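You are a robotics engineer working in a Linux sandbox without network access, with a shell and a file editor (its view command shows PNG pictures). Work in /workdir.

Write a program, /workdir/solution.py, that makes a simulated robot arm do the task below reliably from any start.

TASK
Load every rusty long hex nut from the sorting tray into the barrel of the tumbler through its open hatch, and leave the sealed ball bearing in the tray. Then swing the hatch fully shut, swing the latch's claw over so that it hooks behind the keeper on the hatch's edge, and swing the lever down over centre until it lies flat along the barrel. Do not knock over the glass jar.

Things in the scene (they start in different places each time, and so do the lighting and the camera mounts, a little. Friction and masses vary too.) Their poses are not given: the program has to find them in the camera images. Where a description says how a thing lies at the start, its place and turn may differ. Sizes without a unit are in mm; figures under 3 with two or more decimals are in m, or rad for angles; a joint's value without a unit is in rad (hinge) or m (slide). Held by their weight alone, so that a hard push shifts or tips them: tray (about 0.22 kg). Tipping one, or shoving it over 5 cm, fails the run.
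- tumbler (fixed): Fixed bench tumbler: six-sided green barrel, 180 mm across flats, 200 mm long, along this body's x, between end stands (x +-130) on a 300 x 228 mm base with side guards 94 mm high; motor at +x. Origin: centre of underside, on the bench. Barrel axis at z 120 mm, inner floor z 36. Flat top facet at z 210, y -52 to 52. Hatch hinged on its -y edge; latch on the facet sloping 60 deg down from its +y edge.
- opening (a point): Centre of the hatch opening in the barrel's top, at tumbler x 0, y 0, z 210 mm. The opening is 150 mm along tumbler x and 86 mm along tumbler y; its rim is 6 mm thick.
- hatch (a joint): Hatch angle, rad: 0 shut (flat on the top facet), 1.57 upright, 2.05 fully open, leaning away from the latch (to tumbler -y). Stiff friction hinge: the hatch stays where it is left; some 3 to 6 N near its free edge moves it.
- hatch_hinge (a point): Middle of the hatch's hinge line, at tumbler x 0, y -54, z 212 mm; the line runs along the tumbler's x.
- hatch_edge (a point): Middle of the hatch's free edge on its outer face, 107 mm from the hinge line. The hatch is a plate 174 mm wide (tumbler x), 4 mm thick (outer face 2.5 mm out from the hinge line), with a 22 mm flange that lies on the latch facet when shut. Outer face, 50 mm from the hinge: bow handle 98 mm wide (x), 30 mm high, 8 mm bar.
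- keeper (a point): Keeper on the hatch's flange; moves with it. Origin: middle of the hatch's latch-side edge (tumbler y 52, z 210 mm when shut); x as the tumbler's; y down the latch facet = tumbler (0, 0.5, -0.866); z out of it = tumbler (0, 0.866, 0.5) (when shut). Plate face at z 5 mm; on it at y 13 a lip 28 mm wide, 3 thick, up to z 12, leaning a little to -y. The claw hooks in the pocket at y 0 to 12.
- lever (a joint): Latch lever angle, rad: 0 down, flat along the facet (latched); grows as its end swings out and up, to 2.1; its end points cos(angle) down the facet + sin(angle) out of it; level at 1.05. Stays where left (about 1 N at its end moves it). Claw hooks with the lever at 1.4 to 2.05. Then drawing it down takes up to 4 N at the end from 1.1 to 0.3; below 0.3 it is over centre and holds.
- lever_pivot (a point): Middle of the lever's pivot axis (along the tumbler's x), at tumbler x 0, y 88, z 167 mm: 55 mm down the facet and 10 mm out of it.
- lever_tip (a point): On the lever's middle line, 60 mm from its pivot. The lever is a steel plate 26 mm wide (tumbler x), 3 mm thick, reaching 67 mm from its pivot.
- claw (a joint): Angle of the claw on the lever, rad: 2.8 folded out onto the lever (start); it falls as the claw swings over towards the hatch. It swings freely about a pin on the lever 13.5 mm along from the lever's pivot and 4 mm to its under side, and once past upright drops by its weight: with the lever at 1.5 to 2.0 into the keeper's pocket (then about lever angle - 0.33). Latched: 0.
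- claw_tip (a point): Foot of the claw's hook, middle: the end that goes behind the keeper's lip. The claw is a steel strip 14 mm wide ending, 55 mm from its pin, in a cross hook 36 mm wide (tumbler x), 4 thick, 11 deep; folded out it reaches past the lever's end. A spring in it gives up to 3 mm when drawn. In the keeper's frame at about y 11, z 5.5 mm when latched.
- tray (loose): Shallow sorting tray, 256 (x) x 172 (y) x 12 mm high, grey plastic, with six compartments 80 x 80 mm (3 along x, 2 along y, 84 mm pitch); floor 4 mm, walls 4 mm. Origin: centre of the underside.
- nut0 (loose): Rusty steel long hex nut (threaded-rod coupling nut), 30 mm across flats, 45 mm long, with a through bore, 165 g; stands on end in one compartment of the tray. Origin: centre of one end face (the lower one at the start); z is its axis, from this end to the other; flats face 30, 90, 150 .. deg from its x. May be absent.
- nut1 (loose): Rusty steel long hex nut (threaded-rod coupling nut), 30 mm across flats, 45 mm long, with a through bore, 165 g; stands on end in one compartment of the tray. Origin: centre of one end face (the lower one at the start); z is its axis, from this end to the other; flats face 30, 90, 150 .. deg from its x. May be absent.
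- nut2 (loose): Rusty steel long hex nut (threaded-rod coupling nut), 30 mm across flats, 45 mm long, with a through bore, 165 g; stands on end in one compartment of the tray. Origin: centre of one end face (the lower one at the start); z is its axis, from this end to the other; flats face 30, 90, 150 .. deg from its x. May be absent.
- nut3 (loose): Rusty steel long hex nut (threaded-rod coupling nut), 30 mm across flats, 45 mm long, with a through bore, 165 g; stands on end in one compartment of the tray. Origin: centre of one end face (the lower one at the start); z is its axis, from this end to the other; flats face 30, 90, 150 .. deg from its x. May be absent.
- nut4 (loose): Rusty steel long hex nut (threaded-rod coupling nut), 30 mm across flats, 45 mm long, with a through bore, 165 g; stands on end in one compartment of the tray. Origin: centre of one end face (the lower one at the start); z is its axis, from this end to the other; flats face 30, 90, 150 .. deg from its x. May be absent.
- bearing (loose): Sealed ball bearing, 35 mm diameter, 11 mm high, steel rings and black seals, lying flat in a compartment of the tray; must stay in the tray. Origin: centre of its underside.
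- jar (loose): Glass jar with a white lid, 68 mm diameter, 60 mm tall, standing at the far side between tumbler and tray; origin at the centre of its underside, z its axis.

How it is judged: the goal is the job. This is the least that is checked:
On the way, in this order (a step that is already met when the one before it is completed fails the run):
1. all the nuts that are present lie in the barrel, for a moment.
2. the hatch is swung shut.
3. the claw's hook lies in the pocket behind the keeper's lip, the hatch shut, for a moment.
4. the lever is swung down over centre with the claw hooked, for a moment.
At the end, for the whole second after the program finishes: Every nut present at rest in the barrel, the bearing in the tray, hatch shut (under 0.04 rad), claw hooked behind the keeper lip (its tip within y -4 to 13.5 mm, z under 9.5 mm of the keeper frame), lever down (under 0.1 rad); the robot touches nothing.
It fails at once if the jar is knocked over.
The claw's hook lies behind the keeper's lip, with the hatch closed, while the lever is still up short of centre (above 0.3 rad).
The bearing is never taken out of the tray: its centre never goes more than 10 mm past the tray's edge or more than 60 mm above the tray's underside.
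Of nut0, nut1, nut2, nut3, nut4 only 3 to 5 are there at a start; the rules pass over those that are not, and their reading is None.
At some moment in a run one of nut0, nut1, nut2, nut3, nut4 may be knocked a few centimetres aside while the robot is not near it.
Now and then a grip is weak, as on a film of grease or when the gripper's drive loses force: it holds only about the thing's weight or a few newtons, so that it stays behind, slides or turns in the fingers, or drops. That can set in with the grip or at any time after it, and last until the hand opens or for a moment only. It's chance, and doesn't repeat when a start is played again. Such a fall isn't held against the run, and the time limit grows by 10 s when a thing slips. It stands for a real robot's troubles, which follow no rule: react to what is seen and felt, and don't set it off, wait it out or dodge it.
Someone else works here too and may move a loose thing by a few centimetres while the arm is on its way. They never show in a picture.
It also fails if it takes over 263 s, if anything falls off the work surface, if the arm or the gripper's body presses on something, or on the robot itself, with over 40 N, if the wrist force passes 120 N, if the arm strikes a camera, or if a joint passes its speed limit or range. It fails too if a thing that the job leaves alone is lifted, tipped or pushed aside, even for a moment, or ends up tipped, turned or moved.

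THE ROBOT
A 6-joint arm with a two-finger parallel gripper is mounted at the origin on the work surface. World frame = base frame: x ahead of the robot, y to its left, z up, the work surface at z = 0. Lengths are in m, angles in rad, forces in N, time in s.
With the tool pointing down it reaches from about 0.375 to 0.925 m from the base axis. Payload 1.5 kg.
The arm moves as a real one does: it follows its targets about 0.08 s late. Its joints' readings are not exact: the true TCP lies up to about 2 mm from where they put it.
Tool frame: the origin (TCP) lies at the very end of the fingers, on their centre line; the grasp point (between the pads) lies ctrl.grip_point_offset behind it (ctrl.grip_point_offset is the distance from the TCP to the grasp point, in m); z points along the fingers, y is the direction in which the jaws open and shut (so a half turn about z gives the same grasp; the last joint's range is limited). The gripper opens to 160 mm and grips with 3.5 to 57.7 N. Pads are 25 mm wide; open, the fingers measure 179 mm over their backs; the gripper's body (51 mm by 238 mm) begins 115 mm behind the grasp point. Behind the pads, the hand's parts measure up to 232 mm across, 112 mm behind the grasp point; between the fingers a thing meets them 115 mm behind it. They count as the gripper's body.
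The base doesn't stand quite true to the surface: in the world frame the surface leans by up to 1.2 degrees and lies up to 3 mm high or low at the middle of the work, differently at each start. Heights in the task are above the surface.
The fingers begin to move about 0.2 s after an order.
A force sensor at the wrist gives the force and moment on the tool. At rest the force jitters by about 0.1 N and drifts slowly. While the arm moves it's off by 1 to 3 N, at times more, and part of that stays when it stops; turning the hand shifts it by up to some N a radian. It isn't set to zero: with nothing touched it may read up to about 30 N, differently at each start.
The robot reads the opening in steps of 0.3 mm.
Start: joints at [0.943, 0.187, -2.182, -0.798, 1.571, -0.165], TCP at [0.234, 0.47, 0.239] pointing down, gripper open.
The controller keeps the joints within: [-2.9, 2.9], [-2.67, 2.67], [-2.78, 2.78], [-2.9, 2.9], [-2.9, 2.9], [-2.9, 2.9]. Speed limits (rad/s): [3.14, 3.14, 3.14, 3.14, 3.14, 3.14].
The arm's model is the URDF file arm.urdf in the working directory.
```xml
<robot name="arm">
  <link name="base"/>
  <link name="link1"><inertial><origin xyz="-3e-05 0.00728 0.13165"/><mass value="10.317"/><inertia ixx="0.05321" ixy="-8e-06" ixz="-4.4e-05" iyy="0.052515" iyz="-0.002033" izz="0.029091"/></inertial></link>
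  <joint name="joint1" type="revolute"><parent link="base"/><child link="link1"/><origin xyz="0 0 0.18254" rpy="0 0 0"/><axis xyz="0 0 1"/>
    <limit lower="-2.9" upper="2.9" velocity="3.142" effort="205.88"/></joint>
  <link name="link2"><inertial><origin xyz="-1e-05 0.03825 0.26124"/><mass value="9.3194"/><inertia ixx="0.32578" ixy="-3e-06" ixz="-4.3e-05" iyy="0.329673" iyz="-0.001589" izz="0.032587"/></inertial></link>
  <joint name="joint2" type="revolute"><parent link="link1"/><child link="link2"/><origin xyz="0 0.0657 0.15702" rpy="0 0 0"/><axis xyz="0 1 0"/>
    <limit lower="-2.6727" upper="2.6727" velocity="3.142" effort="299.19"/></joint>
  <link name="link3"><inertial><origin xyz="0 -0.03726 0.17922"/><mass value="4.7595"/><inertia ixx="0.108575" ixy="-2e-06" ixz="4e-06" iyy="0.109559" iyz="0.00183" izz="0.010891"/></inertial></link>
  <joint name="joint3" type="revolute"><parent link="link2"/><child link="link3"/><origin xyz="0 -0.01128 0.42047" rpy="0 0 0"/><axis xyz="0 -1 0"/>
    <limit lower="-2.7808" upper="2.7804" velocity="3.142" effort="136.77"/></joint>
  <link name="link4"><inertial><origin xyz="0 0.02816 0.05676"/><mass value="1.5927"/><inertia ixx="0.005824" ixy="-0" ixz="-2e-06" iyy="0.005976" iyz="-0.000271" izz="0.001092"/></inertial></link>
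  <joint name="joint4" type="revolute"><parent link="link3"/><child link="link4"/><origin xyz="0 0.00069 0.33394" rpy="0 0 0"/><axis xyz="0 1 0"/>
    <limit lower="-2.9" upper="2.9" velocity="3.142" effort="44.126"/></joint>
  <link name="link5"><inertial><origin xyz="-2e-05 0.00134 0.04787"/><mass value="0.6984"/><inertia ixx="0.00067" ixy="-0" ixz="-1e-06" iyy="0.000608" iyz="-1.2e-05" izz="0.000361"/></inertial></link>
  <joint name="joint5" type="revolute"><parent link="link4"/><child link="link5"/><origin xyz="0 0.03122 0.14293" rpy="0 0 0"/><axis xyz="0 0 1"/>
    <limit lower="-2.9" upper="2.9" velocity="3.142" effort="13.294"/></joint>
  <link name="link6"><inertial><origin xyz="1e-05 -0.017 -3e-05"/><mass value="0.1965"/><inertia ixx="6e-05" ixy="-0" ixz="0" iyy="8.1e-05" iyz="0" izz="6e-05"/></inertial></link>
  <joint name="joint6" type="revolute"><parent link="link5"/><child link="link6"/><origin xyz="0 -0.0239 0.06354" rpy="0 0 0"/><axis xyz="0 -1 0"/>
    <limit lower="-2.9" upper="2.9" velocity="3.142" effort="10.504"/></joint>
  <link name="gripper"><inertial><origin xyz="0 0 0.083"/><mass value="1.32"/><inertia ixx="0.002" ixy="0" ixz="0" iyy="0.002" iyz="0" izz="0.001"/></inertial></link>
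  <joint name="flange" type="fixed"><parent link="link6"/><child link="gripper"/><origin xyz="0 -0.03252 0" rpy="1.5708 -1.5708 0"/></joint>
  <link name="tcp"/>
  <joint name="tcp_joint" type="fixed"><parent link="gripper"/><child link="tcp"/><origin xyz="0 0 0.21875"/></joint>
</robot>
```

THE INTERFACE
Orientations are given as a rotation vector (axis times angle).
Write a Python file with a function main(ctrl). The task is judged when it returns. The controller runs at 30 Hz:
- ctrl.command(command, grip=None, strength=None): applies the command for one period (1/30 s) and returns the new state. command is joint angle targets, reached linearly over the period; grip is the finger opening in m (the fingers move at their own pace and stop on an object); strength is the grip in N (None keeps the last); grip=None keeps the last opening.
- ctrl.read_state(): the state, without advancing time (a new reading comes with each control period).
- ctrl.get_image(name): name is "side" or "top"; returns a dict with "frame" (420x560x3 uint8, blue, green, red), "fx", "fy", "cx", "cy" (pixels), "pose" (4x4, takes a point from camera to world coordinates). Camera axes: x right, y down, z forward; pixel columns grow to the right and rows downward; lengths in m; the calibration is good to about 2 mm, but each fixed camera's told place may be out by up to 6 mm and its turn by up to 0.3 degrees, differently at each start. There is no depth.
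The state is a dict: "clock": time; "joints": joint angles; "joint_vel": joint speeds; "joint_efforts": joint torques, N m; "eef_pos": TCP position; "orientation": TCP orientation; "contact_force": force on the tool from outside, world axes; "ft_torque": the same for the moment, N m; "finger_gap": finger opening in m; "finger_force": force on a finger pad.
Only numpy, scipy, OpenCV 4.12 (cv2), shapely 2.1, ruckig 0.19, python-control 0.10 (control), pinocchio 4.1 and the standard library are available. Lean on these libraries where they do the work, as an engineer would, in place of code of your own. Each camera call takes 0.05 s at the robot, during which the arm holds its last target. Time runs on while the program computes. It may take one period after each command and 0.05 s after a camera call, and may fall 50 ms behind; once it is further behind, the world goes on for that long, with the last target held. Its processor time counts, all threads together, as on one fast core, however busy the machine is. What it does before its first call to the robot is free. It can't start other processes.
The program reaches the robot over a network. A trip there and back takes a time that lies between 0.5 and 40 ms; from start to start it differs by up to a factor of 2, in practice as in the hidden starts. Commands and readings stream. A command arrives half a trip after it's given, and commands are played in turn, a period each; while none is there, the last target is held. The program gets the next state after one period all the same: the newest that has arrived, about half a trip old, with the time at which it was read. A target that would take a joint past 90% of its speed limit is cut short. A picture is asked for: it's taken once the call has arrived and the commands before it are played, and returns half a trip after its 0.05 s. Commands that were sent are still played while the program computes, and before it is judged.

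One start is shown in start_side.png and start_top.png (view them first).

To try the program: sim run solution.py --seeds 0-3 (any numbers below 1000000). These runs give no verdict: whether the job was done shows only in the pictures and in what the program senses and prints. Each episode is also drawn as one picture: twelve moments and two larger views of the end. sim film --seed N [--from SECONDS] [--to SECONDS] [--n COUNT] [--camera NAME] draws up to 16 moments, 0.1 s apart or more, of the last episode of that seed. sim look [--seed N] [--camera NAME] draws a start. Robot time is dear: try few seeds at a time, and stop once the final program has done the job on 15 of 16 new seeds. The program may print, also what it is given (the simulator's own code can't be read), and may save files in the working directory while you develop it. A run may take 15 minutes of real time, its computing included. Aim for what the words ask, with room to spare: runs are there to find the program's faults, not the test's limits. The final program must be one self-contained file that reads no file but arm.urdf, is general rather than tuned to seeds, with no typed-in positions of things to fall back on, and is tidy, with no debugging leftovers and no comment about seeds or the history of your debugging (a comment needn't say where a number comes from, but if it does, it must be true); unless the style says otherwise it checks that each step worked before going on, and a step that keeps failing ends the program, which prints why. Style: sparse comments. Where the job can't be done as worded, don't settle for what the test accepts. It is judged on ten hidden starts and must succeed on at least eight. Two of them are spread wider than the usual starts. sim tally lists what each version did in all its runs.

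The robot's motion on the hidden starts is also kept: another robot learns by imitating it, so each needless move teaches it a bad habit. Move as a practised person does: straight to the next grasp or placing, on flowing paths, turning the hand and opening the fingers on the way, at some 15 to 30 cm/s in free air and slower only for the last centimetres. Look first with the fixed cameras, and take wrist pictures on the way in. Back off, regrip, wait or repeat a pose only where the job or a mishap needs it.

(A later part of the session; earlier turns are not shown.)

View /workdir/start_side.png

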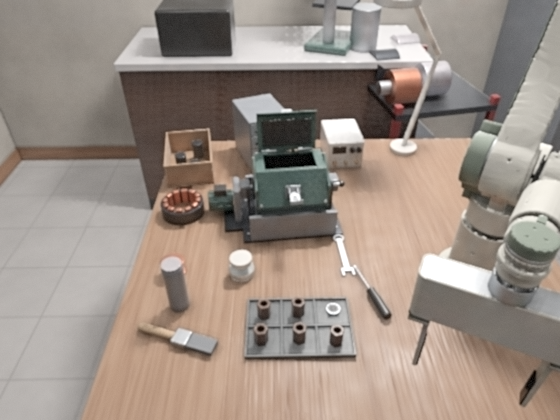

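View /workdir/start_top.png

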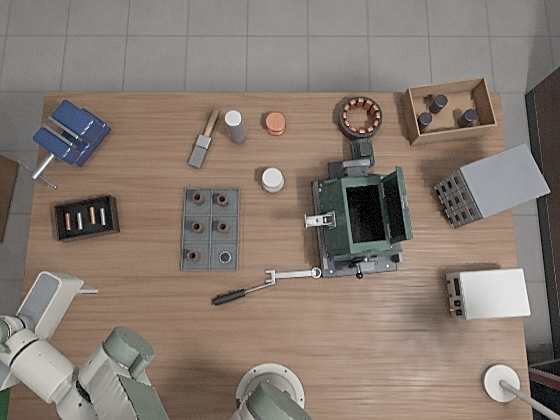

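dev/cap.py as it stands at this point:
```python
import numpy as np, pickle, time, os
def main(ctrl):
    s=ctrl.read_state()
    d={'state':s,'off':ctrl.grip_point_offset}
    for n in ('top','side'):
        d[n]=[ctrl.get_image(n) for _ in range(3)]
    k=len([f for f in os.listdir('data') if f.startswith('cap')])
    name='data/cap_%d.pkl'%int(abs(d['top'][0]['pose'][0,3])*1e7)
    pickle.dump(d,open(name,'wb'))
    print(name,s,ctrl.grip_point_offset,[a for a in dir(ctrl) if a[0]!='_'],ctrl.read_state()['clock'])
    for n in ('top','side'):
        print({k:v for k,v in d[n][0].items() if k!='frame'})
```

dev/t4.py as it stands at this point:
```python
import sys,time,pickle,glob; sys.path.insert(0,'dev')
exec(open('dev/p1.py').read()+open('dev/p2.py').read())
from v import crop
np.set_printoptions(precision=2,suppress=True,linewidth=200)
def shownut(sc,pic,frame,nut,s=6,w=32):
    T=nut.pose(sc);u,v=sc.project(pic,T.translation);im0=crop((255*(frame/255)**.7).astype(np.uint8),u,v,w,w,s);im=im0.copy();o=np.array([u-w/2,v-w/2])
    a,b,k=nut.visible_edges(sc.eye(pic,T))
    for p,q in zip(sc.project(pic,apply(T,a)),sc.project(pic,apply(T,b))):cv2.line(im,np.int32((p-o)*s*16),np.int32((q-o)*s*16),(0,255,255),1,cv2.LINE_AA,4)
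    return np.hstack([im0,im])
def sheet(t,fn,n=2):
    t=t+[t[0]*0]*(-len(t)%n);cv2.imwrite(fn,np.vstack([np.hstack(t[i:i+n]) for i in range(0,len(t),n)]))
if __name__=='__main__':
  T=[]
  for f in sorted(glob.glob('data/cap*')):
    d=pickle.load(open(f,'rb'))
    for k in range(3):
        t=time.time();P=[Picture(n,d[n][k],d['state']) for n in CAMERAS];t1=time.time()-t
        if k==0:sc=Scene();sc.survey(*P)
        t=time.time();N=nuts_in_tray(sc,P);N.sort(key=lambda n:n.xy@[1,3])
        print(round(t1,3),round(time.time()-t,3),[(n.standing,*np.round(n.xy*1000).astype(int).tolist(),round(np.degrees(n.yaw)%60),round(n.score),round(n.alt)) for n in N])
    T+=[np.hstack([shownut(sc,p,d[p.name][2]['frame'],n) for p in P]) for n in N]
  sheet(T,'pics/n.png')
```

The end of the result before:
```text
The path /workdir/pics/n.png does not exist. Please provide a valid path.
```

```bash
cd /workdir; sed -i '/nut.alt = /d' dev/p2.py; sed -i 's/,round(n.alt)//' dev/t4.py; python dev/t4.py
```

View /workdir/pics/n.png

```text
0.017 0.293 [(True, 443, 140, 35, 26), (True, 533, 129, 40, 27), (True, 617, 123, 15, 29), (True, 536, 219, 5, 30)]
0.011 0.299 [(True, 443, 140, 35, 26), (True, 533, 129, 40, 27), (True, 616, 123, 10, 28), (True, 536, 219, 5, 30)]
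0.012 0.3 [(True, 443, 140, 35, 26), (True, 532, 129, 35, 27), (True, 616, 123, 10, 29), (True, 536, 219, 10, 30)]
0.011 0.36 [(True, 503, 106, 30, 25), (True, 584, 112, 10, 24), (True, 414, 186, 20, 26), (True, 502, 192, 30, 28), (True, 585, 201, 45, 28)]
0.008 0.371 [(True, 503, 106, 30, 25), (True, 584, 112, 10, 25), (True, 414, 187, 20, 26), (True, 502, 191, 25, 28), (True, 585, 201, 45, 28)]
0.01 0.374 [(True, 503, 106, 30, 25), (True, 584, 112, 10, 25), (True, 414, 187, 20, 27), (True, 502, 191, 25, 29), (True, 585, 201, 45, 28)]
0.008 0.372 [(True, 446, 279, 20, 29), (True, 614, 284, 35, 28), (True, 439, 363, 10, 33), (True, 518, 359, 55, 30), (True, 609, 371, 5, 31)]
0.007 0.371 [(True, 446, 279, 20, 30), (True, 615, 284, 35, 29), (True, 439, 363, 10, 33), (True, 518, 359, 55, 30), (True, 609, 371, 10, 31)]
0.007 0.374 [(True, 446, 279, 20, 29), (True, 614, 284, 35, 28), (True, 439, 363, 10, 34), (True, 518, 359, 55, 30), (True, 609, 371, 5, 31)]
0.008 0.227 [(True, 618, 84, 0, 21), (True, 548, 182, 30, 23), (True, 629, 175, 50, 23)]
0.008 0.225 [(True, 618, 84, 0, 21), (True, 548, 182, 30, 23), (True, 629, 175, 50, 23)]
0.008 0.226 [(True, 618, 84, 0, 21), (True, 548, 182, 30, 23), (True, 629, 175, 50, 23)]
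```

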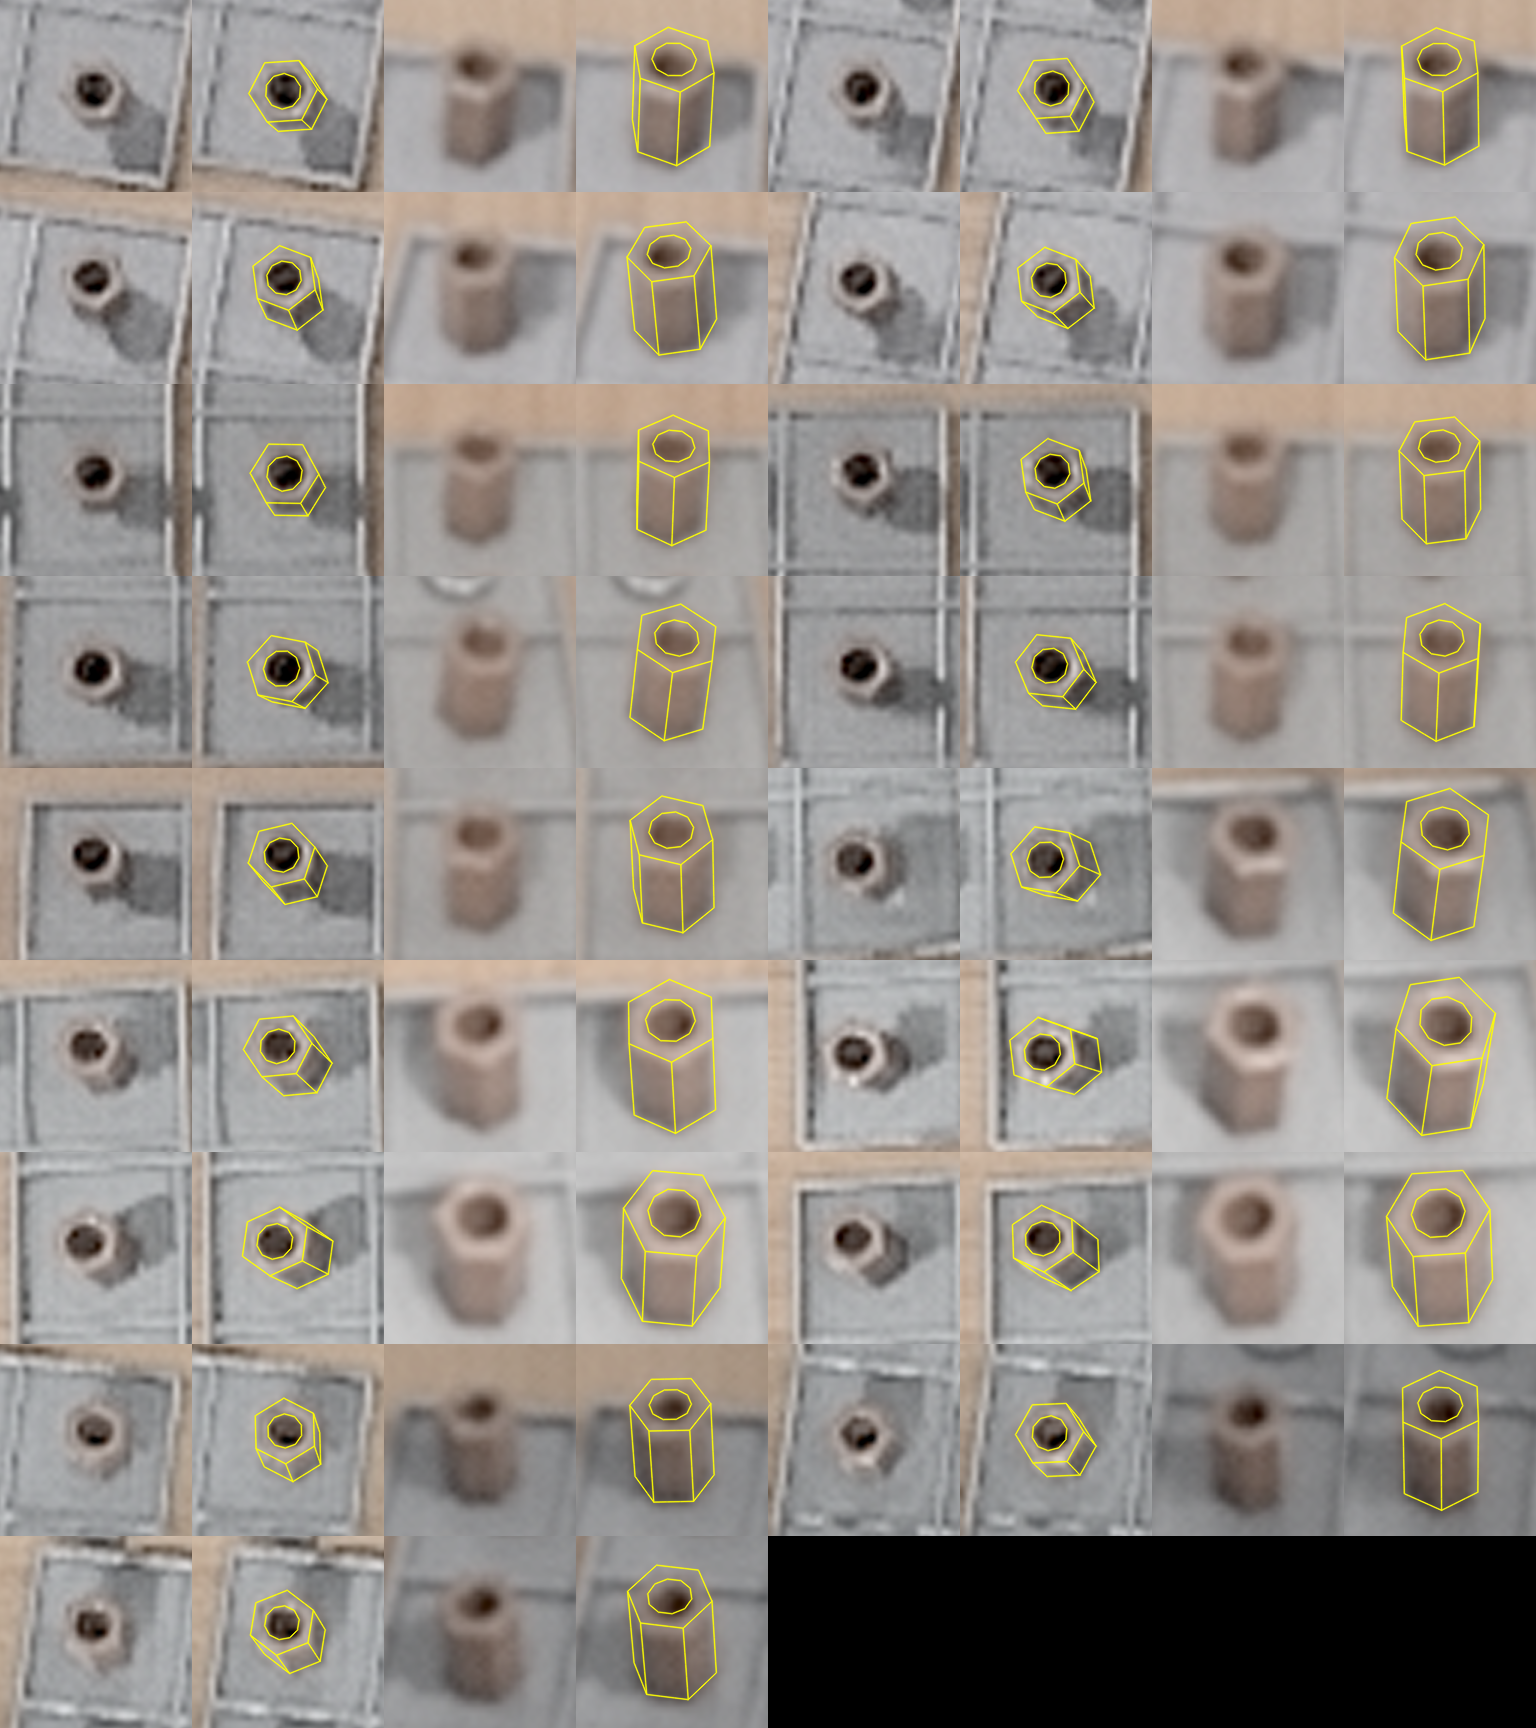

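```bash
cd /workdir; cat > dev/cap.py <<'E'
import numpy as np, pickle
def main(ctrl):
    d={'state':ctrl.read_state()}
    for n in ('top','side'): d[n]=[ctrl.get_image(n)]
    name='data/cap_%d.pkl'%int(abs(d['top'][0]['pose'][0,3])*1e7)
    pickle.dump(d,open(name,'wb'));print(name)
E
sim run dev/cap.py --seeds 4-23 | grep -E "^seed|data" | paste - - | awk '{print $2,$NF}' | tr '\n' ' '
cat > dev/t5.py <<'E'
import sys; sys.path.insert(0,'dev')
from t4 import *
T=[];A=[]
for f in sorted(glob.glob('data/cap*')):
    d=pickle.load(open(f,'rb'));P=[Picture(n,d[n][0],d['state']) for n in CAMERAS]
    sc=Scene();A.append(cv2.resize(d['top'][0]['frame'][60:380,100:500],None,fx=.9,fy=.9,interpolation=cv2.INTER_AREA))
    try:sc.survey(*P)
    except Failure as e:print(f,e);continue
    N=nuts_in_tray(sc,P);r=sc.residuals(sc.x)
    print(f[9:16],np.round(sc.x[12:]*1000),len(r),round(np.median(abs(r)),2),(abs(r)>1).sum(),[(int(n.standing),round(n.score)) for n in N])
    u,v=sc.project(P[1],sc.pose('tumbler').act(np.array([0,.12,.155])))
    T.append(crop((255*(d['side'][0]['frame']/255)**.7).astype(np.uint8),u,v,56,66,5))
sheet(T,'pics/n.png',6);sheet(A,'pics/a.png',5)
E
python dev/t5.py
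```

View /workdir/pics/n.png

View /workdir/pics/a.png

```text
4: data/cap_3129989.pkl 5: data/cap_3065644.pkl 6: data/cap_3522821.pkl 7: data/cap_2805160.pkl 8: data/cap_3373738.pkl 9: data/cap_3245810.pkl 10: data/cap_3513144.pkl 11: data/cap_2926043.pkl 12: data/cap_2981986.pkl 13: data/cap_3460747.pkl 14: data/cap_3149387.pkl 15: data/cap_2987304.pkl 16: data/cap_3111418.pkl 17: data/cap_3282406.pkl 18: data/cap_2944429.pkl 19: data/cap_3145075.pkl 20: data/cap_3125084.pkl 21: data/cap_3516839.pkl 22: data/cap_3113002.pkl 23: data/cap_3093724.pkl 2805160 [   1.    3.   19.  547. -129. -109.  438.  269.   99.] 48 0.18 1 [(1, 24), (1, 32), (1, 28), (1, 33)]
2926043 [  -0.    0.    4.  567. -197. -127.  520.  132.   71.] 46 0.16 0 [(1, 18), (1, 17), (1, 16)]
2939220 [   1.   10.    7.  505. -226.  112.  537.  174. -128.] 47 0.17 1 [(1, 29), (1, 27), (1, 30), (1, 26)]
2944429 [ -1.   9.  15. 448. -96. -54. 502. 280. 111.] 44 0.18 1 [(1, 27), (1, 27), (1, 23), (1, 26)]
2981986 [  -2.   -0.   -3.  562. -192.   93.  525.  241.  118.] 45 0.13 1 [(1, 34), (1, 30), (1, 29)]
data/cap_2987304.pkl the tumbler's opening was not found
3028171 [  -1.   -1.   20.  541. -159.    4.  500.  153.   36.] 47 0.12 0 [(1, 25), (1, 26), (1, 28), (1, 28), (1, 24)]
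3065644 [  -2.   -5.   22.  559. -137.  -90.  465.  271. -139.] 48 0.16 0 [(1, 22), (1, 23), (1, 31)]
3093724 [   2.   -5.    5.  549. -150. -159.  531.  140.  -86.] 46 0.18 0 [(1, 31), (1, 29), (1, 28), (1, 24)]
3111418 [   2.   -8.   -1.  543. -170.  -70.  552.  268.  103.] 47 0.15 1 [(1, 33), (1, 33), (1, 33), (1, 31), (1, 32)]
3113002 [   0.  -15.   -0.  524. -185.   58.  474.  310.  102.] 45 0.15 2 [(1, 25), (1, 27), (1, 26)]
3125084 [   0.   -4.   -5.  457. -171.    4.  489.  262.  144.] 48 0.18 1 [(1, 28), (1, 28), (1, 24)]
3129989 [  -1.  -15.   10.  568. -159. -172.  524.  116.  -98.] 46 0.19 0 [(1, 21), (1, 20), (1, 20), (1, 21), (1, 20)]
3140818 [   1.   -9.   17.  547. -177. -197.  526.  322.   67.] 42 0.1 0 [(1, 28), (1, 31), (1, 30), (1, 29), (1, 33)]
3145075 [  -1.    3.   16.  522. -140. -175.  578.  196.   13.] 47 0.18 2 [(1, 29), (1, 31), (1, 28), (1, 29)]
3149387 [   0.   -2.    0.  562. -169.  142.  541.  224.   65.] 48 0.21 1 [(1, 37), (1, 36), (1, 36), (1, 27), (1, 35)]
3183477 [  -0.  -18.    8.  488. -208.   -8.  543.  142. -147.] 46 0.14 0 [(1, 23), (1, 21), (1, 23)]
3245810 [  -3.  -19.    3.  569. -174.  108.  560.  279.  126.] 48 0.15 1 [(1, 22), (1, 23), (1, 22), (1, 23), (1, 25)]
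3282406 [   1.   -1.   16.  560. -186.  -55.  522.  272.   32.] 45 0.13 0 [(1, 23), (1, 28), (1, 23), (1, 26)]
3373738 [   1.   -8.    5.  544. -151. -123.  468.  280. -103.] 46 0.18 1 [(1, 25), (1, 25), (1, 26), (1, 22), (1, 22)]
3460747 [   0.  -15.   13.  565. -131.  -90.  507.  226. -151.] 48 0.13 0 [(1, 25), (1, 26), (1, 23)]
3513144 [   0.  -19.   17.  570. -180. -145.  471.  242.   99.] 47 0.16 0 [(1, 13), (1, 11), (1, 17), (1, 15)]
3516839 [  -0.  -21.    8.  558. -149. -168.  584.  231. -117.] 48 0.18 2 [(1, 23), (1, 24), (1, 25), (1, 25)]
3522821 [   1.  -12.    7.  534. -116.    5.  523.  202.    7.] 47 0.18 1 [(1, 22), (1, 25), (1, 22)]
```

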